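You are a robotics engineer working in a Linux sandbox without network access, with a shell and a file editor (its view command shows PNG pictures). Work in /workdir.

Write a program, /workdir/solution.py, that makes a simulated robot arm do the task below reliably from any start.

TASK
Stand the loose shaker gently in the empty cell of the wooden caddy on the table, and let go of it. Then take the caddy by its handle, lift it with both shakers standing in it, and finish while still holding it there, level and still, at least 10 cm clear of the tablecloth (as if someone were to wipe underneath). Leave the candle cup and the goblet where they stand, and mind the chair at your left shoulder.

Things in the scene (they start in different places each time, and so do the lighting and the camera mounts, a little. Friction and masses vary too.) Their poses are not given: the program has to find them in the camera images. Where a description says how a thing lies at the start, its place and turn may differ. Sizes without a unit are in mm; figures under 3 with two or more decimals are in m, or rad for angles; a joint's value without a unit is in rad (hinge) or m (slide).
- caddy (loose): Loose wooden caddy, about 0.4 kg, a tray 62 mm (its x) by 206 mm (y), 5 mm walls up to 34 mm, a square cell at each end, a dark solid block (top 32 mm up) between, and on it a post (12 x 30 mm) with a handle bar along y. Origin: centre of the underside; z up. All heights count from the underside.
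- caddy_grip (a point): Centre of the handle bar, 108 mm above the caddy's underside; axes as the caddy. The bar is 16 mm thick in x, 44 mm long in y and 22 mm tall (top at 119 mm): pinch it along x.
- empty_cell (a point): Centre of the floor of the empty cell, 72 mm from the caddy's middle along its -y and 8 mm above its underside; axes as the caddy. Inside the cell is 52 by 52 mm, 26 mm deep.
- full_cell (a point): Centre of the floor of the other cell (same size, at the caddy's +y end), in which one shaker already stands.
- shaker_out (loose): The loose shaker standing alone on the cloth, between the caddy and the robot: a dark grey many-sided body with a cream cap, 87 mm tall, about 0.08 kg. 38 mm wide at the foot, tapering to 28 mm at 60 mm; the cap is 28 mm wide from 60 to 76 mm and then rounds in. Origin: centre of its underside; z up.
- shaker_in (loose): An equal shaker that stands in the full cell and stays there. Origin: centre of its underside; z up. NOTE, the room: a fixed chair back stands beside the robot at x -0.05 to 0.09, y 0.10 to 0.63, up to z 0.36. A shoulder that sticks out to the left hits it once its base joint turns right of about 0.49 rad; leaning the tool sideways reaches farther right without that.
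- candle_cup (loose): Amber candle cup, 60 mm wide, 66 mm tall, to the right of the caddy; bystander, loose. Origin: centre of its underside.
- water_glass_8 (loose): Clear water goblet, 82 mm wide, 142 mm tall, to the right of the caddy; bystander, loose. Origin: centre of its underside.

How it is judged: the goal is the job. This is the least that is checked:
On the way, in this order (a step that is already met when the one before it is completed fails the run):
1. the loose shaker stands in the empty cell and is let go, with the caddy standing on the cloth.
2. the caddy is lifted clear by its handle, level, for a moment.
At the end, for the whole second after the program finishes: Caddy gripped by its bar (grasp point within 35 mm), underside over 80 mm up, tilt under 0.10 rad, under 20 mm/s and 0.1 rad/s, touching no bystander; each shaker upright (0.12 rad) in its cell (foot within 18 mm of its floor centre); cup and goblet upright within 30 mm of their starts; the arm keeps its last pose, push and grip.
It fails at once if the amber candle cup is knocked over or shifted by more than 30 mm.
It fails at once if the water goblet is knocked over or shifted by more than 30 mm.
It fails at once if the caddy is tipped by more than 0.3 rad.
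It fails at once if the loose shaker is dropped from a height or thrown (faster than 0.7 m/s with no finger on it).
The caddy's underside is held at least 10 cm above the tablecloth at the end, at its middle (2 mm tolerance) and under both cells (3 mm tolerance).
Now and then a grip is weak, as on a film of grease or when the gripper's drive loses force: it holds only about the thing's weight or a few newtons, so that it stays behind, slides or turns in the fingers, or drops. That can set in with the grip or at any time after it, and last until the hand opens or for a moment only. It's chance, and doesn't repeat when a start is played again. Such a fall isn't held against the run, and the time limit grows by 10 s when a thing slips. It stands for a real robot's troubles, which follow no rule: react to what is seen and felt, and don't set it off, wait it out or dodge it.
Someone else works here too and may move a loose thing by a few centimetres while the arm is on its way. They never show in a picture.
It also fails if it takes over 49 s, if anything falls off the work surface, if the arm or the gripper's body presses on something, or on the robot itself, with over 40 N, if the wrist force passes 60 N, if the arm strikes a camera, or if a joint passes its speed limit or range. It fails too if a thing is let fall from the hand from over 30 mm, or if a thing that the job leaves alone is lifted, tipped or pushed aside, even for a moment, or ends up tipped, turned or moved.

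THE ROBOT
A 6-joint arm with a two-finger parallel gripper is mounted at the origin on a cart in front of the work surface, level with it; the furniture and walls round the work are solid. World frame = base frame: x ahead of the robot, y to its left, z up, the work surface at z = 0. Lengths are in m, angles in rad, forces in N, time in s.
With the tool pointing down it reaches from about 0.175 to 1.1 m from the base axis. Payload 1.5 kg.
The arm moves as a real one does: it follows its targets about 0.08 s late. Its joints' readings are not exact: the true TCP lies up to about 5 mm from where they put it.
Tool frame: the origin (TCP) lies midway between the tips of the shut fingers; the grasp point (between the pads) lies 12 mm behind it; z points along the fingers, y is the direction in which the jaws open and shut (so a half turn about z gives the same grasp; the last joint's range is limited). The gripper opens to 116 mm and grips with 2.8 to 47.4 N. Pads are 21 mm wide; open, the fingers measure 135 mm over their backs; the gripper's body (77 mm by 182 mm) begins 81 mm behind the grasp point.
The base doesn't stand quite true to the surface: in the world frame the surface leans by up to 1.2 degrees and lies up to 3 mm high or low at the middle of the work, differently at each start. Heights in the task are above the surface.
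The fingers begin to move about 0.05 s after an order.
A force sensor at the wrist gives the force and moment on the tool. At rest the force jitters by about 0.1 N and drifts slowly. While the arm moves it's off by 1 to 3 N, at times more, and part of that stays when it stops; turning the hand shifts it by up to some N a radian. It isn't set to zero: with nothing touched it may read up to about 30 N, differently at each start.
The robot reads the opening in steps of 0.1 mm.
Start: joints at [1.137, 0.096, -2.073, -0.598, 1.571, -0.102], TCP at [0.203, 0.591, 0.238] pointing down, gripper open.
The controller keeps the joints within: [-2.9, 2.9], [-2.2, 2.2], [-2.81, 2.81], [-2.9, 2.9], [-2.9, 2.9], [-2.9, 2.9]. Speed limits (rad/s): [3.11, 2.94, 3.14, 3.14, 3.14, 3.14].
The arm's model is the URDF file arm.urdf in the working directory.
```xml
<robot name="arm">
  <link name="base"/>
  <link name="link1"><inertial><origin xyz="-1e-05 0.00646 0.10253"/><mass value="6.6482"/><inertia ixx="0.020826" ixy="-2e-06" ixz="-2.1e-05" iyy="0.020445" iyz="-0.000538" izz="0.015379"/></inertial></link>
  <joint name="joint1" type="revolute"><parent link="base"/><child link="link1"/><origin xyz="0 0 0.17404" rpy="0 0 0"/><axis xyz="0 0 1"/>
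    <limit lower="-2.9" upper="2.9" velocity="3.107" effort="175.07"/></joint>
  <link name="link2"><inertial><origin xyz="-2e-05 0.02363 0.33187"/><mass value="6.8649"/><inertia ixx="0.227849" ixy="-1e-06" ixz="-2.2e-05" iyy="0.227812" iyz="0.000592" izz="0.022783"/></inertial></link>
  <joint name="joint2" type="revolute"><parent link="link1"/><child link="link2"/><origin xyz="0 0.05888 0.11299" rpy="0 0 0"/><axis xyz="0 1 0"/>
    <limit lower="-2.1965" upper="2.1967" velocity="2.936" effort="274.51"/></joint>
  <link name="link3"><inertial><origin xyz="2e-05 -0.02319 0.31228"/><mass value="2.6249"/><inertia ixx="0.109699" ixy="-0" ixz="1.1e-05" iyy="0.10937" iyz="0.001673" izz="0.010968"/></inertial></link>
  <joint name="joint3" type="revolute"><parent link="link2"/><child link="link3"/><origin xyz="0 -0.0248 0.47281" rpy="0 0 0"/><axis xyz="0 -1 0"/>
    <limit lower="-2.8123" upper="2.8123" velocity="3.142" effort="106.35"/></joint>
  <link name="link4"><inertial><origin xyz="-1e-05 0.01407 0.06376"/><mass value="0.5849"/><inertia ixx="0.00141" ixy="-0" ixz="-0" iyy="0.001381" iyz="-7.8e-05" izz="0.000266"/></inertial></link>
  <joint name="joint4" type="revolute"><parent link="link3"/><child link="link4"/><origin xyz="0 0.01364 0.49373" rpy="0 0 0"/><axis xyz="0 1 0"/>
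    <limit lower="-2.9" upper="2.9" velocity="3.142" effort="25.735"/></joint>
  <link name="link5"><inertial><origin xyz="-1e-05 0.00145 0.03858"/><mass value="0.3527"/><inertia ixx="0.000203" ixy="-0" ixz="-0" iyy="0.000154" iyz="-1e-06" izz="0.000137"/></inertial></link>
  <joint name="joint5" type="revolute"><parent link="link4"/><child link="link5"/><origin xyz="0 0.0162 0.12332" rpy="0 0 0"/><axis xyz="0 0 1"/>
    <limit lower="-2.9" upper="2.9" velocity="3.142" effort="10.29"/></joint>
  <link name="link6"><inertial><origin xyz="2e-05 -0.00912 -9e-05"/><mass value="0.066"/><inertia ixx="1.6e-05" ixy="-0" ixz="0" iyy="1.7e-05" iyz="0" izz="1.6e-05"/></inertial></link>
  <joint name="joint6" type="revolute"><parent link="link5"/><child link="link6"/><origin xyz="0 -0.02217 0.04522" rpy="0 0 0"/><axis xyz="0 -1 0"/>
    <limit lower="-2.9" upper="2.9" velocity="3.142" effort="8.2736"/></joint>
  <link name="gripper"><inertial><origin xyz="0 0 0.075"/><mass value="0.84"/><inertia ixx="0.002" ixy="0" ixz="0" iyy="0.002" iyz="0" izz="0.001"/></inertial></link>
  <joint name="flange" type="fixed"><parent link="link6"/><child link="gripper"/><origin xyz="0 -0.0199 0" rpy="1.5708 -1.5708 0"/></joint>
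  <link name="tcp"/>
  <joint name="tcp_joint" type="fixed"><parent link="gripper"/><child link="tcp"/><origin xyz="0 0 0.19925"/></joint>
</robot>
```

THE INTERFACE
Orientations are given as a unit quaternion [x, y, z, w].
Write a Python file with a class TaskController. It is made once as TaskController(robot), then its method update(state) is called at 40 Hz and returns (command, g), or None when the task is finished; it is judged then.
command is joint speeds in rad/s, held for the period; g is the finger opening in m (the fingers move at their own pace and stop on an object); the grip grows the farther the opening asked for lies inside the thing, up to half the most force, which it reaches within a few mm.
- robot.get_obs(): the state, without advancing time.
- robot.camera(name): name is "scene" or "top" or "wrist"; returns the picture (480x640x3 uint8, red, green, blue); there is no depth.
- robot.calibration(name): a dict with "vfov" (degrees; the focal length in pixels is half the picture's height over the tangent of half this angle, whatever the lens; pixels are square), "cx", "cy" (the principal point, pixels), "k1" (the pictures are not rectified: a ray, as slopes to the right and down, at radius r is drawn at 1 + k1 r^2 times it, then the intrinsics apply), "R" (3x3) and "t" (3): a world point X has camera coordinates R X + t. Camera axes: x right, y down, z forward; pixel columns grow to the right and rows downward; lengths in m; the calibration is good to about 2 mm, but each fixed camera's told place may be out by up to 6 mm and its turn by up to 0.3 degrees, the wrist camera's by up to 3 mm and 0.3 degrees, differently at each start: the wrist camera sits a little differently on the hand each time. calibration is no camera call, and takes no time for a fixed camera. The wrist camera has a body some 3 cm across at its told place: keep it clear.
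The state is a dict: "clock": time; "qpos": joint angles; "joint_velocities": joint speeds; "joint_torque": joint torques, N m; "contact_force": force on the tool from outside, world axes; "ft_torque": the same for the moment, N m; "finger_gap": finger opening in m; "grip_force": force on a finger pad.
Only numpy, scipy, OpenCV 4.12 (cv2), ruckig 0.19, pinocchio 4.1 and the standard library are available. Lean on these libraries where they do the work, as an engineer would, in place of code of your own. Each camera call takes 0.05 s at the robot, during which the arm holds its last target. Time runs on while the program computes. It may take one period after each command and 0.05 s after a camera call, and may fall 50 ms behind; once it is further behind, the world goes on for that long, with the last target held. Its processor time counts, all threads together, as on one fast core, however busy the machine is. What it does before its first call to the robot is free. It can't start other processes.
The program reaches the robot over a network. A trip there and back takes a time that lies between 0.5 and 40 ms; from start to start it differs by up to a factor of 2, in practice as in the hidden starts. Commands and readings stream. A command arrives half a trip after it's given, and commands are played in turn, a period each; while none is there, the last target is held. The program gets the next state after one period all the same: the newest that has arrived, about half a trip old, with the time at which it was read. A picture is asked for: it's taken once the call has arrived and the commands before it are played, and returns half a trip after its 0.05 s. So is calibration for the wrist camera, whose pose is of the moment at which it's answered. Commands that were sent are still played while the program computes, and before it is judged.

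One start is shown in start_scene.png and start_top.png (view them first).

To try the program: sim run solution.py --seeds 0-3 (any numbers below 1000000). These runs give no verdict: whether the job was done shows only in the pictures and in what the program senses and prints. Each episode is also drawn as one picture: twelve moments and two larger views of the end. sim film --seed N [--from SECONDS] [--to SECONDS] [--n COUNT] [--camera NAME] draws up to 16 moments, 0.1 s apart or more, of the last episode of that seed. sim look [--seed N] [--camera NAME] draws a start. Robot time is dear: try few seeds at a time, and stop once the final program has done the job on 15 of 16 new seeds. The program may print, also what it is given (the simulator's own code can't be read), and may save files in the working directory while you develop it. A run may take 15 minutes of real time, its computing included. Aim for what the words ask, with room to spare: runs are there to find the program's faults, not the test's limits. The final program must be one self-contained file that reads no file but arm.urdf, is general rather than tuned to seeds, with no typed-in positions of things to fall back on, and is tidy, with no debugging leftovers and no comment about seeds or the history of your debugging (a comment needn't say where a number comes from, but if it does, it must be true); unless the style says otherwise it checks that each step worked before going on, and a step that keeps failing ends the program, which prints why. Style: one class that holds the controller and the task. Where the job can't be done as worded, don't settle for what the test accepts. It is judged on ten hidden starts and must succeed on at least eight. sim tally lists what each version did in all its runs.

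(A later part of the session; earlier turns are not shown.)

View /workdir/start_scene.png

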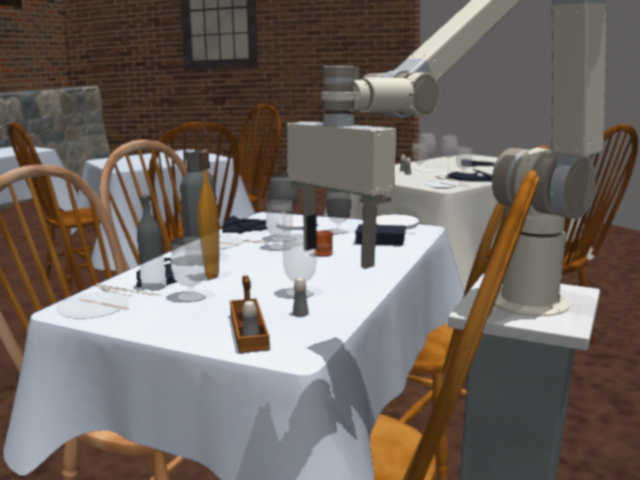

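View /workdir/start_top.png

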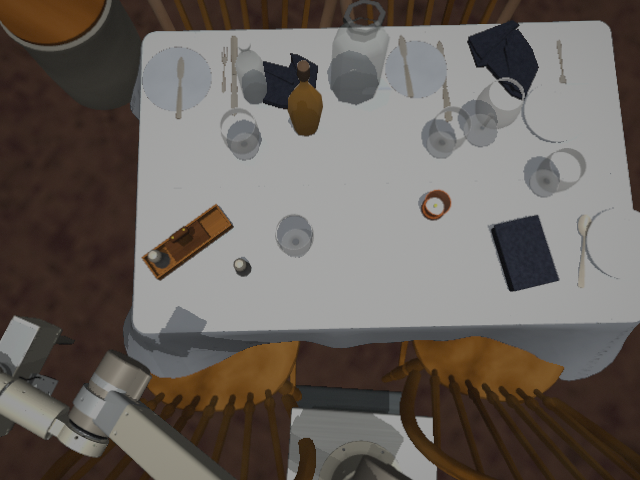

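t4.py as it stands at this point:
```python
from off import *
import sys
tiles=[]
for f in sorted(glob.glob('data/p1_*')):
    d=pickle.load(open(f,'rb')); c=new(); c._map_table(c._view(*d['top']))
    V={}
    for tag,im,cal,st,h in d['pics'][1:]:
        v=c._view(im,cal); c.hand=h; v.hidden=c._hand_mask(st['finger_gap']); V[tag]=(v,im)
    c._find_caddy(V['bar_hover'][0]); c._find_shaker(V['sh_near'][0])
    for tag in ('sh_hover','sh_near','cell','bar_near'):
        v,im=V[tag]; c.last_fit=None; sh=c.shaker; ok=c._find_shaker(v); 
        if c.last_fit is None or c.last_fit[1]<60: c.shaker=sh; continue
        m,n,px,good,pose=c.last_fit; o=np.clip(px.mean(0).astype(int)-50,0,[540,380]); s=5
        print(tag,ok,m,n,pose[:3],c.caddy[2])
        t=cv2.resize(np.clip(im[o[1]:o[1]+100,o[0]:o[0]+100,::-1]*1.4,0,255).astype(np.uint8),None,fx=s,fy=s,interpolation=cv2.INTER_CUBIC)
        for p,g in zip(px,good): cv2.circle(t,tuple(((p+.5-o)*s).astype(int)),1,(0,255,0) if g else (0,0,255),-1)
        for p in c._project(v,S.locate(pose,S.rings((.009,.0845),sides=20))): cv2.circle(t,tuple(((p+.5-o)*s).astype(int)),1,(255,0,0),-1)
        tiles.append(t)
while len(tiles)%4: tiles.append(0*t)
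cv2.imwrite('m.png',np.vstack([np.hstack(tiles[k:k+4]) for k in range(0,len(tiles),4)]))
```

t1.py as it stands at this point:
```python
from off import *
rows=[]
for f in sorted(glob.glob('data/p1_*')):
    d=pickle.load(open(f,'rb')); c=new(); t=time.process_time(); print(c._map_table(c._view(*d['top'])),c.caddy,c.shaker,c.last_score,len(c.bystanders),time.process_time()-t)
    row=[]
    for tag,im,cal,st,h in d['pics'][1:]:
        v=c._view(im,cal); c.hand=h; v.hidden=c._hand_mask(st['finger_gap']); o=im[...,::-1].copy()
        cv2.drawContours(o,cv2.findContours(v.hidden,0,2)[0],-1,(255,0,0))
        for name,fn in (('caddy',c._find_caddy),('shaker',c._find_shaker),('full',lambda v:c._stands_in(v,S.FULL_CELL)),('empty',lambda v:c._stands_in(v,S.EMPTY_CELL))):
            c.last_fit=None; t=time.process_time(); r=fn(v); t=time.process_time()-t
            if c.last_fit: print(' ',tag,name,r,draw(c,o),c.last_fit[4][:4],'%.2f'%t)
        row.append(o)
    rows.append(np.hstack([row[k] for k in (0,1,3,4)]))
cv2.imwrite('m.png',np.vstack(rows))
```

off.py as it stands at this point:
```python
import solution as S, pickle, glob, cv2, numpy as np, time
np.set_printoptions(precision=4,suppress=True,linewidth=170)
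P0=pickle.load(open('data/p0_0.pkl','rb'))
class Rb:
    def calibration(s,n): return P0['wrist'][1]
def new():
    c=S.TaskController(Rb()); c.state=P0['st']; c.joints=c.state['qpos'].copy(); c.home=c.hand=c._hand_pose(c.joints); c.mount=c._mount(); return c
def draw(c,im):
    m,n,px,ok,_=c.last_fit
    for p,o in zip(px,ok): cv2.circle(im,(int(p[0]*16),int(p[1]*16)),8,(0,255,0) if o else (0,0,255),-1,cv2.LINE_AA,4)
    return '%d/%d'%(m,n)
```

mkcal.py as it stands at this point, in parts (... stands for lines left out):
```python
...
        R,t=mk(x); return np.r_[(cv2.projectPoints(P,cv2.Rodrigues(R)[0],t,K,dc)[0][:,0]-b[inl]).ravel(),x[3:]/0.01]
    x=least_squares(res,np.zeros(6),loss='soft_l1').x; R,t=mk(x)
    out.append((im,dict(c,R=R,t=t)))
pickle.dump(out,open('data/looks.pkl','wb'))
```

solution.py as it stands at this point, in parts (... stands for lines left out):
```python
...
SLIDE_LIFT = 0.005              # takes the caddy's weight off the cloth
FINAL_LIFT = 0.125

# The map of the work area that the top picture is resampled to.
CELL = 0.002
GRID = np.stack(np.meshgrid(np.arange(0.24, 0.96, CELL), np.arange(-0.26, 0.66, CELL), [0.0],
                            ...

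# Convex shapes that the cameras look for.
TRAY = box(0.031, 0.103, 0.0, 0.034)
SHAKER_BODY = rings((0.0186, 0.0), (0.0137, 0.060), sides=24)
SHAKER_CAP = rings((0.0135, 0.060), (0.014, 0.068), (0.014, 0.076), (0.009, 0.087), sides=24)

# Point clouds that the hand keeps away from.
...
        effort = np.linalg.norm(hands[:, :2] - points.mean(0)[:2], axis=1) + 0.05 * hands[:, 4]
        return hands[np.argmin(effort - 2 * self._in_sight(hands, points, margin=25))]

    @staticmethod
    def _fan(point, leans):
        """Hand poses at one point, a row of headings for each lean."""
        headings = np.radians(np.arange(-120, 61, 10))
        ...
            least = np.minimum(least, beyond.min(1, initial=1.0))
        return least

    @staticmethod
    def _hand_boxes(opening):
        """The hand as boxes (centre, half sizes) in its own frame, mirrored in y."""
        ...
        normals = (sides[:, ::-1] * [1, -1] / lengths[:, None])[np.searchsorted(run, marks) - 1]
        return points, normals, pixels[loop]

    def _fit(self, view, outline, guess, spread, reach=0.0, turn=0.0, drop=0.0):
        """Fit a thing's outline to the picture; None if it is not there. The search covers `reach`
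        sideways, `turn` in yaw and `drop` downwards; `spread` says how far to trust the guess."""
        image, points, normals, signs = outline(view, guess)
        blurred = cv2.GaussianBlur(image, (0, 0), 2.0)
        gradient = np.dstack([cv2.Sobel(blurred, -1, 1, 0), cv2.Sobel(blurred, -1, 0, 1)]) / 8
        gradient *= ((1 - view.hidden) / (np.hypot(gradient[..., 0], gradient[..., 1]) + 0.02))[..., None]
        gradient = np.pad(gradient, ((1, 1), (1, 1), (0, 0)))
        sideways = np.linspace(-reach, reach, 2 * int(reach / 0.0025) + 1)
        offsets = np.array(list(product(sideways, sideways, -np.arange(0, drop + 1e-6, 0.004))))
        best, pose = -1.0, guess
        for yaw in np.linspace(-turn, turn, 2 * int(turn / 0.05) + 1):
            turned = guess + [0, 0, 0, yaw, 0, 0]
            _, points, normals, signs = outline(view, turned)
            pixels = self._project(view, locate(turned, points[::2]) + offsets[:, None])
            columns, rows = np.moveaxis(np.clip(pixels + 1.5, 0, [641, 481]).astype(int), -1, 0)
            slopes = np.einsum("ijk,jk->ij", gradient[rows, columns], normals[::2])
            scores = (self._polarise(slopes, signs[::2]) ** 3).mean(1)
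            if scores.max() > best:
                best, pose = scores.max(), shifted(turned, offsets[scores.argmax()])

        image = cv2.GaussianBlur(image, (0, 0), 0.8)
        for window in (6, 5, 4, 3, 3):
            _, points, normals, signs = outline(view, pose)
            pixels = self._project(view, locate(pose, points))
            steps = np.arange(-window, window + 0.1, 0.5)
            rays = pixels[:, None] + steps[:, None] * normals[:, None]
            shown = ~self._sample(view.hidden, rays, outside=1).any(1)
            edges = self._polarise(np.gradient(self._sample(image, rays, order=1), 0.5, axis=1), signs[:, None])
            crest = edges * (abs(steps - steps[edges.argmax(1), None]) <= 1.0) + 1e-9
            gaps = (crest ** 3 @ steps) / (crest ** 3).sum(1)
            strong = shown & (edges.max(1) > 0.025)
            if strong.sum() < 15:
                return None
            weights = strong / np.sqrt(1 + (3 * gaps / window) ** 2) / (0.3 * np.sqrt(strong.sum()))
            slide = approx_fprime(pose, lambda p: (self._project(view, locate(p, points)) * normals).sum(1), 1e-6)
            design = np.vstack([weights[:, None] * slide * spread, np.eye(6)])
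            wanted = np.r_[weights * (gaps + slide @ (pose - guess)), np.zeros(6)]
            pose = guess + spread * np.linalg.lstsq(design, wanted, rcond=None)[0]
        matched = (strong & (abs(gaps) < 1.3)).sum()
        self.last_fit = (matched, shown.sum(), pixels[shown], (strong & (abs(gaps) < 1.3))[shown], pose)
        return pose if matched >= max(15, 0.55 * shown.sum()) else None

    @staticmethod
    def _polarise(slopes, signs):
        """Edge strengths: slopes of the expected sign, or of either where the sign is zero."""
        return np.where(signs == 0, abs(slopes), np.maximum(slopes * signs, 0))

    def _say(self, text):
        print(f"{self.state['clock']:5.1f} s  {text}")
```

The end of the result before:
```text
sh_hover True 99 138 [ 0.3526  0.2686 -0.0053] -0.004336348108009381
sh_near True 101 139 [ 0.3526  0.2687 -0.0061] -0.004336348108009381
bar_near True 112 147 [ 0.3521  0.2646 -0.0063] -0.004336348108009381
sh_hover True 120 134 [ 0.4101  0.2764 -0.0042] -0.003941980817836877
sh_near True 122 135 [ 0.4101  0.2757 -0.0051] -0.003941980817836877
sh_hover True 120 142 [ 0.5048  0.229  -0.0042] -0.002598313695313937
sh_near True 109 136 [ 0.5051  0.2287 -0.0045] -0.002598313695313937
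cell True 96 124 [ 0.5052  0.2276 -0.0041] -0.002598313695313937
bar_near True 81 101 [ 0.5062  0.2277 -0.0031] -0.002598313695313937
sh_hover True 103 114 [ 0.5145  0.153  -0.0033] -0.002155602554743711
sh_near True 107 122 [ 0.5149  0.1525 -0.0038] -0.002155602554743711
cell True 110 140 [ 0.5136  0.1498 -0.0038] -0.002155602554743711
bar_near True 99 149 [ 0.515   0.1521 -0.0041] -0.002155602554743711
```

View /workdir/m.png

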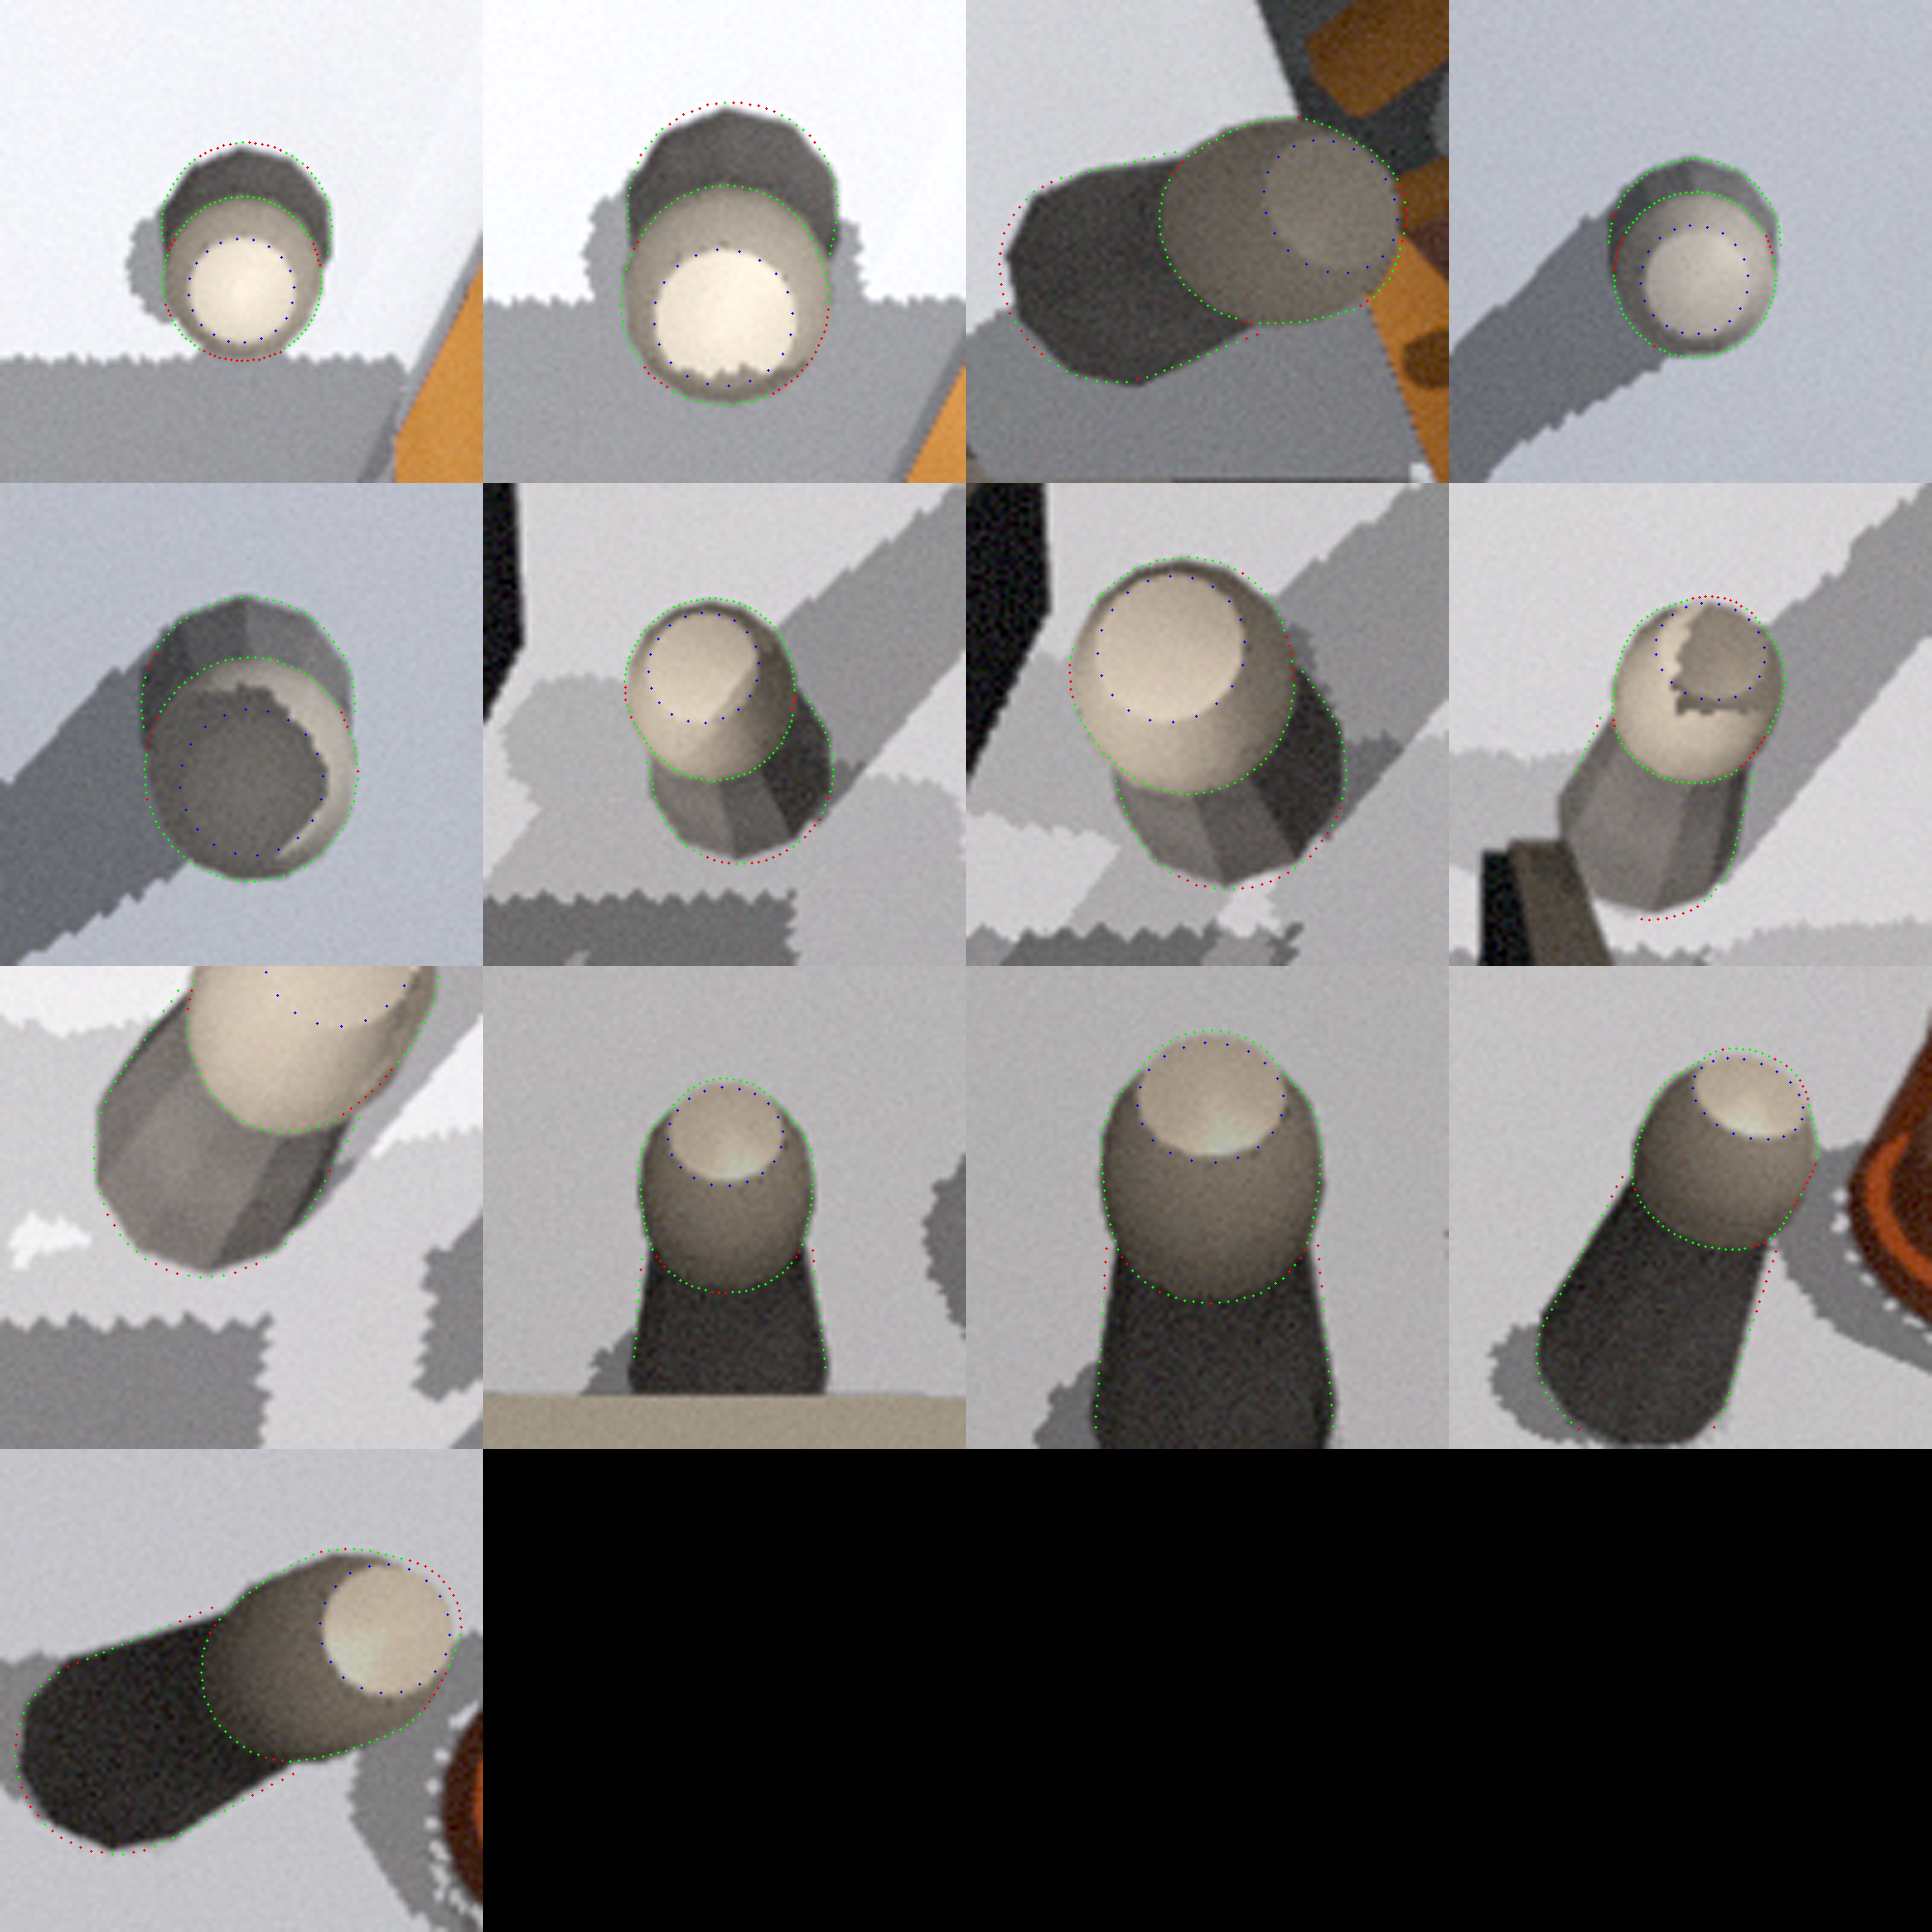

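```bash
cd /workdir; export OMP_NUM_THREADS=1 OPENBLAS_NUM_THREADS=1; python3 - <<'E'
s=open('solution.py').read()
s=s.replace("rings((0.0186, 0.0), (0.0137, 0.060), sides=24)","rings((0.0182, 0.0), (0.0126, 0.060), sides=24)")
s=s.replace("rings((0.0135, 0.060), (0.014, 0.068), (0.014, 0.076), (0.009, 0.087), sides=24)","rings((0.0128, 0.060), (0.014, 0.075), (0.009, 0.0845), (0.001, 0.087), sides=24)")
a=s.index('    def _fit(self'); b=s.index('    @staticmethod\n    def _polarise')
s=s[:a]+'''    def _fit(self, view, outline, guess, spread, reach=0.0, turn=0.0, drop=0.0):
        """Fit a thing's outline to the picture; None if it is not there. The search covers `reach`
        sideways, `turn` in yaw and `drop` downwards; `spread` says how far to trust the guess."""
        best, most = None, MATCH_LEAST
        for start in self._search(view, outline, guess, reach, turn, drop):
            pose, share = self._refine(view, outline, start, guess, np.array(spread))
            if share > most:
                best, most = pose, share
            if most > MATCH_SURE:
                break
        self.last_share = most
        return best

    def _search(self, view, outline, guess, reach, turn, drop):
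        """The few poses on a grid round the guess whose outlines lie best on the picture's edges."""
        blurred = cv2.GaussianBlur(outline(view, guess)[0], (0, 0), 1.6)
        gradient = (cv2.Sobel(blurred, -1, 1, 0) + 1j * cv2.Sobel(blurred, -1, 0, 1)) / 8
        gradient = np.pad(gradient * (1 - view.hidden) / (abs(gradient) + 0.02), 1)
        sideways = np.linspace(-reach, reach, 2 * int(reach / 0.0025) + 1)
        offsets = np.array(list(product(sideways, sideways, -np.arange(0, drop + 1e-6, 0.004))))
        poses, scores = [], []
        for yaw in np.linspace(-turn, turn, 2 * int(turn / 0.05) + 1):
            turned = guess + [0, 0, 0, yaw, 0, 0]
            points, normals, signs = (part[::2] for part in outline(view, turned)[1:])
            pixels = self._project(view, (locate(turned, points) + offsets[:, None]).astype(np.float32))
            columns, rows = np.moveaxis(np.clip(pixels + 1.5, 0, [641, 481]).astype(int), -1, 0)
            edges = self._polarise((gradient[rows, columns] * (normals @ [1, -1j])).real, signs)
            scores.append((edges * edges * edges).mean(1))
            poses.append(turned + np.pad(offsets, ((0, 0), (0, 3))))
        return np.vstack(poses)[np.argsort(-np.concatenate(scores))[:4]]

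    def _refine(self, view, outline, pose, guess, spread):
        """Pull an outline onto the nearest edges. Returns the pose and the share of it that matches."""
        image = cv2.GaussianBlur(outline(view, pose)[0], (0, 0), 0.8)
        for window in (5, 4, 3, 3):
            _, points, normals, signs = outline(view, pose)
            pixels = self._project(view, locate(pose, points))
            steps = np.arange(-window, window + 0.1, 0.5)
            rays = pixels[:, None] + steps[:, None] * normals[:, None]
            shown = ~self._sample(view.hidden, rays, outside=1).any(1)
            edges = self._polarise(np.gradient(self._sample(image, rays, order=1), 0.5, axis=1), signs[:, None])
            crests = (edges * (abs(steps - steps[edges.argmax(1), None]) <= 1.0) + 1e-9) ** 3
            gaps = crests @ steps / crests.sum(1)
            strong = shown & (edges.max(1) > 0.025)
            if strong.sum() < 20:
                return pose, 0.0
            weights = strong / np.sqrt(1 + (3 * gaps / window) ** 2) / (0.3 * np.sqrt(strong.sum()))
            slide = approx_fprime(pose, lambda p: (self._project(view, locate(p, points)) * normals).sum(1), 1e-6)
            design = np.vstack([weights[:, None] * slide * spread, np.eye(6)])
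            wanted = np.r_[weights * (gaps + slide @ (pose - guess)), np.zeros(6)]
            pose = guess + spread * np.linalg.lstsq(design, wanted, rcond=None)[0]
        matched = strong & (abs(gaps) < 1.3)
        self.last_fit = (matched.sum(), shown.sum(), pixels[shown], matched[shown], pose)
        return pose, matched.sum() / max(shown.sum(), 0.35 * len(points))

'''+s[b:]
s=s.replace('''# The map of the work area''','''MATCH_LEAST, MATCH_SURE = 0.52, 0.75    # shares of an outline that must lie on edges

# The map of the work area''')
open('solution.py','w').write(s)
E
python3 t4.py; python3 t1.py | grep -v empty
cat > t5.py <<'E'
from off import *
import sys
L=pickle.load(open('data/looks.pkl','rb'))
for i,(im,cal) in enumerate(L):
    if len(sys.argv)>1 and str(i) not in sys.argv[1:]: continue
    c=new(); ok=c._map_table(c._view(im,cal)); t=time.process_time()
    line='%2d %s %.2f %s %s '%(i,ok,c.last_score,c.caddy[[0,1,3]].round(3),c.shaker[:2].round(3))
    ov=c._overlook(); t1=time.process_time()-t; t=time.process_time()
    cost,g=c._plan_shaker(c.caddy); line+='stay %.1f '%cost; t2=time.process_time()-t; t=time.process_time()
    try: goal=c._plan_shift()
    except RuntimeError as e: print(line,e); continue
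    t3=time.process_time()-t
    if goal is not None:
        cb,gb=c._plan_bar(c.caddy,goal); line+='SHIFT %s bar %.1f/%.0f '%((goal-c.caddy)[[0,1,3]].round(2),cb,np.degrees(gb[4])); c.caddy=goal; cost,g=c._plan_shaker(goal); line+='-> %.1f '%cost
    pc,pl=c._plan_place(c.caddy,g[4:]); pl=pl[0]
    obs=np.vstack([c.bystanders,S.locate(c.caddy,S.CADDY_CLOUD)])
    q=c.joints
    for h in np.linspace(c.hand,pl,10): q=c._solve(h,q)
    line+='lean %.0f az %.0f/%.0f q1 %s clr %s q4,6 %s'%(np.degrees(g[4]),np.degrees(g[3]),np.degrees(pl[3]),c._posture(np.array([g,pl]))[0].round(3),(1000*c._clearance(np.array([g,pl]),obs,.06)).round(),q[[3,5]].round(1))
    foot=c._to_hand(g,c.shaker[:3]); c.hand=S.shifted(g,S.CARRY_LIFT*S.UP); t=time.process_time(); r=c._plan_carry(pl,foot); t4=time.process_time()-t
    if r is None: line+=' NOROUTE'
    else: line+=' z %.3f vis %.2f'%(r[1][2],c._in_sight(r[1][None],S.locate(c.caddy,S.box(0.031, 0.031, 0.026, 0.026, 0.02) + S.EMPTY_CELL),foot)[0])
    c.shaker=None; cb,gb=c._plan_bar(c.caddy)
    print(line,'bar %.1f'%cb,'t %.2f %.2f %.2f %.2f'%(t1,t2,t3,t4))
E
python3 t5.py
```

```text
sh_hover True 93 138 [ 0.353   0.2681 -0.0047] -0.0043347184808901935
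sh_near True 62 137 [ 0.3578  0.258  -0.0033] -0.0043347184808901935
bar_near True 113 148 [ 0.3527  0.2648 -0.0045] -0.0043347184808901935
sh_hover True 116 133 [ 0.4101  0.2762 -0.0037] -0.003941710905468009
sh_near True 125 135 [ 0.4102  0.2754 -0.0038] -0.003941710905468009
sh_hover True 125 143 [ 0.5043  0.2293 -0.003 ] -0.0025978968877783323
sh_near True 107 140 [ 0.5045  0.229  -0.0027] -0.0025978968877783323
cell True 108 124 [ 0.505   0.2285 -0.0025] -0.0025978968877783323
bar_near True 50 143 [ 0.5066  0.2489 -0.0008] -0.0025978968877783323
sh_hover True 107 115 [ 0.5139  0.1539 -0.001 ] -0.0021546923895468806
sh_near True 105 121 [ 0.5138  0.1542 -0.0001] -0.0021546923895468806
cell True 117 141 [ 0.5137  0.1515 -0.0017] -0.0021546923895468806
bar_near True 102 150 [ 0.5151  0.1532 -0.0026] -0.0021546923895468806
True [ 0.48    0.256   0.     -0.0872  0.      0.    ] [0.356 0.266 0.    0.    0.    0.   ] 0.45705715 468 0.665298044
  sh_hover caddy True 81/90 [ 0.4771  0.2597 -0.0041 -0.0939] 0.20
  sh_hover shaker True 81/138 [ 0.3527  0.2678 -0.0047  0.    ] 0.12
  sh_hover full True 118/147 [0.4834 0.3286 0.004  0.    ] 0.04
  sh_near caddy True 70/90 [ 0.4775  0.2593 -0.0045 -0.0939] 0.21
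  sh_near shaker True 62/137 [ 0.3578  0.258  -0.0034  0.    ] 0.14
  sh_near full True 115/150 [0.484  0.3288 0.0036 0.    ] 0.07
  bar_hover caddy True 58/58 [ 0.4775  0.2553 -0.0063 -0.0895] 0.21
  bar_hover shaker True 101/134 [ 0.3525  0.2649 -0.0056  0.    ] 0.08
  bar_near caddy True 58/58 [ 0.4777  0.2549 -0.0065 -0.0895] 0.18
  bar_near shaker True 112/148 [ 0.3522  0.2646 -0.0061  0.    ] 0.07
True [0.52   0.284  0.     0.5528 0.     0.    ] [0.434 0.25  0.    0.    0.    0.   ] 0.3898891 489 0.6455730580000001
  sh_hover caddy True 54/65 [ 0.515   0.2996 -0.003   0.5592] 0.20
  sh_hover shaker False 46/131 [ 0.4113  0.2726 -0.0027  0.    ] 0.10
  sh_hover full False 17/27 [0.4646 0.3681 0.005  0.    ] 0.07
  sh_near caddy True 46/55 [ 0.5168  0.2979 -0.0077  0.5656] 0.19
  sh_near shaker True 118/135 [ 0.41    0.2756 -0.0063  0.    ] 0.04
  bar_hover caddy True 63/63 [ 0.5151  0.2973 -0.0069  0.5619] 0.20
  bar_hover shaker False 22/106 [ 0.4661  0.3042 -0.0074  0.    ] 0.12
  bar_hover full False 13/32 [0.4765 0.3514 0.0011 0.    ] 0.09
  bar_near caddy True 61/61 [ 0.5154  0.2968 -0.0062  0.5621] 0.21
  bar_near shaker False 23/27 [ 0.412   0.2754 -0.0064  0.    ] 0.12
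True [0.476  0.384  0.     0.5528 0.     0.    ] [0.49  0.204 0.    0.    0.    0.   ] 0.45935807 258 0.6525108889999993
  sh_hover shaker True 118/143 [ 0.5039  0.2297 -0.0008  0.    ] 0.08
  sh_near shaker True 91/140 [ 0.5039  0.2292 -0.0007  0.    ] 0.12
  cell shaker True 106/124 [ 0.5048  0.2296 -0.0003  0.    ] 0.07
  bar_hover caddy True 87/90 [ 0.4665  0.394  -0.0026  0.5672] 0.18
  bar_hover shaker True 87/130 [ 0.506   0.2288 -0.0032  0.    ] 0.13
  bar_hover full True 40/149 [0.4355 0.4637 0.0055 0.    ] 0.09
  bar_near caddy True 86/90 [ 0.4665  0.3942 -0.0026  0.5683] 0.19
  bar_near shaker True 66/105 [ 0.5059  0.2288 -0.0024  0.    ] 0.13
  bar_near full True 31/115 [0.4185 0.4497 0.0055 0.    ] 0.08
True [0.516  0.328  0.     1.0328 0.     0.    ] [0.514 0.156 0.    0.    0.    0.   ] 0.48852494 459 0.6506645990000006
  sh_hover shaker True 109/115 [0.5133 0.1548 0.0008 0.    ] 0.07
  sh_near shaker True 109/121 [0.5133 0.1549 0.0012 0.    ] 0.08
  cell shaker True 115/140 [ 0.5137  0.153  -0.      0.    ] 0.07
  bar_hover caddy True 74/74 [ 0.5143  0.3243 -0.0022  1.0313] 0.16
  bar_hover shaker True 116/149 [ 0.5146  0.1527 -0.0028  0.    ] 0.08
  bar_hover full True 92/99 [0.4544 0.3606 0.0058 0.    ] 0.03
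  bar_near caddy True 70/70 [ 0.5152  0.3247 -0.0026  1.0325] 0.19
  bar_near shaker True 104/150 [ 0.5152  0.1529 -0.0031  0.    ] 0.14
  bar_near full True 67/68 [0.4544 0.3614 0.0054 0.    ] 0.04
 0 True 0.42 [0.532 0.412 0.153] [0.452 0.346] stay 0.2 lean 18 az -60/-80 q1 [0.664 0.563] clr [28. 27.] q4,6 [-0.8  2. ] z 0.124 vis 0.88 bar 0.0 t 0.04 0.04 0.04 0.01
 1 True 0.38 [0.524 0.384 0.793] [0.462 0.232] stay 1.8 lean 27 az -60/-50 q1 [0.543 0.585] clr [45. 14.] q4,6 [-1.1  1.4] z 0.124 vis 0.84 bar 0.0 t 0.03 0.03 0.03 0.01
 2 True 0.46 [0.6   0.288 0.233] [0.486 0.192] stay inf SHIFT [-0.08  0.08 -0.8 ] bar 0.5/39 -> 1.3 lean 45 az -60/10 q1 [0.565 0.564] clr [31. 20.] q4,6 [-2.4  0.3] z 0.124 vis 0.64 bar 0.1 t 0.03 0.01 0.39 0.01
 3 True 0.44 [0.512 0.38  0.873] [0.41  0.296] stay 0.4 lean 21 az -60/-50 q1 [0.66  0.558] clr [35. 23.] q4,6 [-1.1  1.4] z 0.124 vis 0.84 bar 0.0 t 0.04 0.05 0.05 0.02
 4 True 0.48 [ 0.512  0.42  -0.087] [0.42  0.274] stay 0.2 lean 15 az -60/-90 q1 [0.569 0.58 ] clr [39. 31.] q4,6 [-0.8  2.2] z 0.124 vis 0.88 bar 0.0 t 0.04 0.05 0.04 0.01
 5 True 0.48 [0.64  0.284 0.473] [0.474 0.254] stay inf SHIFT [-0.12  0.12  0.4 ] bar 0.7/45 -> 1.0 lean 24 az -60/-50 q1 [0.547 0.599] clr [43. 19.] q4,6 [-1.   1.5] z 0.124 vis 0.84 bar 0.0 t 0.04 0.03 0.10 0.01
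 6 True 0.44 [0.464 0.34  0.473] [0.424 0.14 ] stay 3.4 lean 48 az -60/0 q1 [0.56  0.552] clr [47.  1.] q4,6 [-2.4  0.4] z 0.124 vis 0.48 bar 0.0 t 0.07 0.02 0.07 0.01
 7 True 0.47 [0.488 0.416 0.073] [0.418 0.262] stay 0.2 lean 18 az -60/-80 q1 [0.574 0.61 ] clr [38. 27.] q4,6 [-0.8  2. ] z 0.124 vis 0.88 bar 0.0 t 0.06 0.06 0.05 0.01
 8 True 0.46 [0.452 0.388 1.033] [0.416 0.254] stay 0.2 lean 18 az -60/-30 q1 [0.562 0.599] clr [39. 27.] q4,6 [-1.2  1.1] z 0.124 vis 0.96 bar 0.0 t 0.04 0.03 0.03 0.01
 9 True 0.47 [0.448 0.444 1.273] [0.486 0.314] stay 0.2 lean 15 az -60/-30 q1 [0.566 0.673] clr [48. 28.] q4,6 [-1.1  1.2] z 0.124 vis 0.88 bar 0.0 t 0.06 0.05 0.05 0.01
10 True 0.44 [ 0.488  0.256 -0.087] [0.362 0.264] stay 3.2 SHIFT [-0.04  0.12  0.  ] bar 0.4/36 -> 0.1 lean 12 az -60/-80 q1 [0.594 0.566] clr [30. 29.] q4,6 [-0.9  2. ] z 0.124 vis 0.92 bar 0.0 t 0.04 0.04 0.11 0.01
11 True 0.45 [ 0.484  0.408 -0.167] [0.522 0.214] stay 1.8 lean 48 az -80/20 q1 [0.557 0.576] clr [26. 15.] q4,6 [-2.5  0.2] z 0.124 vis 0.72 bar 0.0 t 0.04 0.02 0.02 0.01
12 True 0.45 [0.572 0.388 0.233] [0.542 0.232] stay 2.8 lean 45 az -40/-10 q1 [0.558 0.563] clr [28.  3.] q4,6 [-2.   0.6] z 0.124 vis 0.60 bar 0.0 t 0.04 0.02 0.01 0.01
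13 True 0.43 [0.58  0.38  0.553] [0.544 0.208] stay inf SHIFT [0.   0.04 0.8 ] bar 0.1/12 -> 1.9 lean 51 az -60/-110 q1 [0.563 0.607] clr [57. 11.] q4,6 [0.3 2.7] z 0.124 vis 0.68 bar 0.0 t 0.05 0.02 0.42 0.01
14 True 0.47 [0.504 0.42  1.033] [0.51  0.242] stay 1.4 lean 36 az -60/-120 q1 [0.569 0.589] clr [59. 10.] q4,6 [-0.1  2.8] z 0.124 vis 0.80 bar 0.0 t 0.04 0.03 0.03 0.01
15 True 0.46 [0.536 0.38  0.473] [0.474 0.286] stay 0.8 lean 24 az -40/-60 q1 [0.589 0.552] clr [33. 19.] q4,6 [-1.   1.6] z 0.124 vis 0.88 bar 0.0 t 0.07 0.04 0.04 0.01
16 True 0.46 [0.528 0.376 0.153] [0.43  0.318] stay 0.7 lean 24 az -60/-70 q1 [0.689 0.559] clr [38. 19.] q4,6 [-0.9  1.8] z 0.124 vis 0.88 bar 0.0 t 0.06 0.05 0.04 0.01
17 True 0.44 [0.48  0.364 0.553] [0.488 0.194] stay 3.4 lean 45 az -60/-120 q1 [0.566 0.551] clr [33.  0.] q4,6 [-0.   2.8] z 0.124 vis 0.64 bar 0.0 t 0.05 0.02 0.09 0.01
18 True 0.44 [0.54  0.376 0.313] [0.432 0.246] stay 1.1 lean 24 az -60/-60 q1 [0.576 0.546] clr [60. 19.] q4,6 [-1.   1.6] z 0.124 vis 0.92 bar 0.0 t 0.05 0.04 0.03 0.01
19 True 0.43 [0.544 0.42  0.473] [0.434 0.322] stay 0.2 lean 18 az -60/-60 q1 [0.65  0.563] clr [53. 27.] q4,6 [-0.9  1.6] z 0.124 vis 0.96 bar 0.0 t 0.06 0.05 0.06 0.01
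20 True 0.32 [0.524 0.292 0.553] [0.438 0.254] stay inf SHIFT [-0.04  0.08  0.  ] bar 0.2/24 -> 0.4 lean 21 az -70/-60 q1 [0.558 0.567] clr [31. 23.] q4,6 [-1.   1.6] z 0.124 vis 0.84 bar 0.0 t 0.08 0.03 0.11 0.01
21 True 0.38 [ 0.544  0.344 -0.087] [0.408 0.214] stay 2.0 lean 42 az -60/-20 q1 [0.675 0.564] clr [67.  6.] q4,6 [-1.9  0.8] z 0.124 vis 0.68 bar 0.1 t 0.06 0.03 0.03 0.01
22 True 0.44 [0.536 0.336 0.553] [0.458 0.29 ] stay 4.1 SHIFT [-0.04  0.04  0.  ] bar 0.1/18 -> 0.4 lean 21 az -30/-60 q1 [0.582 0.562] clr [28. 23.] q4,6 [-1.   1.6] z 0.124 vis 0.88 bar 0.0 t 0.09 0.04 0.15 0.01
23 True 0.48 [0.476 0.392 0.553] [0.494 0.208] stay 2.6 lean 42 az -60/10 q1 [0.566 0.562] clr [47.  4.] q4,6 [-2.2  0.3] z 0.124 vis 0.68 bar 0.0 t 0.04 0.02 0.02 0.01
24 True 0.45 [0.524 0.388 1.033] [0.358 0.252] stay 0.4 lean 21 az -60/-40 q1 [0.654 0.561] clr [49. 23.] q4,6 [-1.1  1.2] z 0.124 vis 0.88 bar 0.0 t 0.05 0.03 0.04 0.02
25 True 0.42 [0.452 0.416 0.393] [0.418 0.264] stay 0.2 lean 15 az -60/-60 q1 [0.554 0.622] clr [35. 31.] q4,6 [-1.   1.7] z 0.124 vis 0.88 bar 0.0 t 0.09 0.05 0.04 0.01
26 True 0.45 [0.588 0.296 0.553] [0.436 0.182] stay inf SHIFT [-0.04  0.12  0.8 ] bar 0.3/33 -> 1.4 lean 39 az -50/-110 q1 [0.564 0.602] clr [28. 11.] q4,6 [-0.   2.6] z 0.124 vis 0.80 bar 0.0 t 0.03 0.01 0.34 0.01
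27 True 0.44 [0.428 0.36  0.953] [0.42  0.222] stay 0.9 lean 24 az -60/-40 q1 [0.548 0.625] clr [43. 19.] q4,6 [-1.3  1.3] z 0.124 vis 0.84 bar 0.0 t 0.04 0.03 0.04 0.01
28 True 0.47 [0.54  0.392 0.153] [0.466 0.292] stay 0.5 lean 21 az -50/-70 q1 [0.592 0.553] clr [35. 23.] q4,6 [-0.9  1.8] z 0.124 vis 0.88 bar 0.0 t 0.04 0.04 0.04 0.01
29 True 0.43 [0.408 0.4   0.313] [0.496 0.27 ] stay 0.8 lean 24 az -60/-70 q1 [0.55 0.7 ] clr [48. 19.] q4,6 [-0.9  2. ] z 0.124 vis 0.92 bar 0.0 t 0.05 0.03 0.03 0.01
30 True 0.41 [0.44  0.344 0.873] [0.376 0.274] stay 0.3 lean 18 az -50/-50 q1 [0.644 0.552] clr [28. 27.] q4,6 [-1.1  1.4] z 0.124 vis 0.88 bar 0.0 t 0.08 0.04 0.05 0.01
31 True 0.49 [0.652 0.224 0.793] [0.446 0.162] stay inf SHIFT [-0.2   0.16  0.  ] bar 4.9/63 -> 2.2 lean 45 az -60/-120 q1 [0.557 0.596] clr [49.  6.] q4,6 [0.  2.8] z 0.124 vis 0.76 bar 0.0 t 0.02 0.01 0.25 0.01
32 True 0.45 [0.504 0.4   0.393] [0.378 0.232] stay 0.2 lean 18 az -60/-70 q1 [0.566 0.569] clr [62. 27.] q4,6 [-0.9  1.8] z 0.124 vis 0.92 bar 0.0 t 0.04 0.03 0.04 0.01
33 True 0.44 [0.504 0.384 0.793] [0.468 0.214] stay 2.1 lean 42 az -60/-120 q1 [0.603 0.554] clr [35.  6.] q4,6 [-0.   2.8] z 0.124 vis 0.72 bar 0.0 t 0.05 0.03 0.03 0.01
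34 True 0.44 [0.52  0.412 0.713] [0.43 0.31] stay 0.1 lean 15 az -60/-60 q1 [0.616 0.556] clr [40. 29.] q4,6 [-0.9  1.6] z 0.124 vis 0.84 bar 0.0 t 0.09 0.05 0.06 0.02
35 True 0.39 [0.592 0.28  1.033] [0.534 0.202] stay inf SHIFT [-0.12  0.12  0.4 ] bar 0.6/45 -> 1.8 lean 51 az -60/-120 q1 [0.563 0.634] clr [56. 13.] q4,6 [0.2 2.9] z 0.124 vis 0.68 bar 0.0 t 0.04 0.01 0.49 0.01
36 True 0.47 [0.42  0.336 0.313] [0.466 0.182] stay 2.5 lean 42 az -50/0 q1 [0.549 0.584] clr [29.  5.] q4,6 [-2.3  0.5] z 0.124 vis 0.64 bar 0.0 t 0.05 0.02 0.02 0.01
37 True 0.43 [0.468 0.28  0.953] [0.472 0.136] stay 6.0 SHIFT [-0.04  0.08  0.4 ] bar 0.1/21 -> 2.3 lean 60 az -60/-110 q1 [0.558 0.671] clr [36. 11.] q4,6 [0.3 2.8] z 0.124 vis 0.48 bar 0.0 t 0.04 0.01 0.38 0.01
38 True 0.44 [0.448 0.412 1.033] [0.414 0.316] stay 0.0 lean 6 az -60/-50 q1 [0.575 0.571] clr [35. 31.] q4,6 [-1.   1.4] z 0.124 vis 0.96 bar 0.0 t 0.06 0.06 0.05 0.01
39 True 0.44 [0.5   0.38  0.633] [0.392 0.34 ] stay 0.4 lean 21 az -60/-60 q1 [0.746 0.564] clr [40. 22.] q4,6 [-1.   1.6] z 0.124 vis 0.92 bar 0.0 t 0.05 0.05 0.05 0.01
40 True 0.47 [ 0.536  0.332 -0.007] [0.396 0.26 ] stay 2.4 lean 45 az -60/-20 q1 [0.779 0.56 ] clr [60.  4.] q4,6 [-2.   0.7] z 0.124 vis 0.64 bar 0.1 t 0.04 0.04 0.04 0.01
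41 True 0.43 [0.456 0.36  1.113] [0.49  0.194] stay 1.7 lean 45 az -60/-120 q1 [0.564 0.578] clr [31. 10.] q4,6 [0.  2.8] z 0.124 vis 0.64 bar 0.0 t 0.05 0.02 0.02 0.02
42 True 0.46 [0.524 0.44  1.113] [0.504 0.226] stay 1.4 lean 39 az -60/-120 q1 [0.567 0.604] clr [78. 10.] q4,6 [0.  2.8] z 0.124 vis 0.84 bar 0.0 t 0.08 0.04 0.04 0.01
43 True 0.48 [0.524 0.32  1.033] [0.52  0.152] stay 6.4 SHIFT [0.   0.08 0.4 ] bar 0.1/21 -> 3.6 lean 66 az -70/-110 q1 [0.548 0.65 ] clr [16. 11.] q4,6 [0.6 2.9] z 0.124 vis 0.24 bar 0.0 t 0.05 0.01 0.34 0.03
44 True 0.43 [0.524 0.344 0.793] [0.506 0.2  ] stay 3.4 lean 54 az -30/-110 q1 [0.562 0.551] clr [36.  2.] q4,6 [0.1 2.7] z 0.154 vis 0.00 bar 0.1 t 0.04 0.02 0.09 0.08
45 True 0.45 [0.564 0.296 0.473] [0.382 0.256] stay inf SHIFT [-0.12  0.08  0.  ] bar 0.3/30 -> 0.1 lean 15 az -60/-60 q1 [0.58  0.571] clr [32. 31.] q4,6 [-1.   1.6] z 0.124 vis 0.96 bar 0.0 t 0.05 0.04 0.12 0.01
46 True 0.48 [0.52  0.432 1.113] [0.41  0.336] stay 0.1 lean 9 az -60/-40 q1 [0.633 0.558] clr [46. 32.] q4,6 [-1.   1.3] z 0.124 vis 0.96 bar 0.0 t 0.05 0.07 0.08 0.02
47 True 0.48 [0.548 0.384 0.393] [0.456 0.254] stay 0.9 lean 24 az -60/-60 q1 [0.564 0.549] clr [48. 19.] q4,6 [-1.   1.6] z 0.124 vis 0.92 bar 0.0 t 0.06 0.05 0.04 0.01
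```

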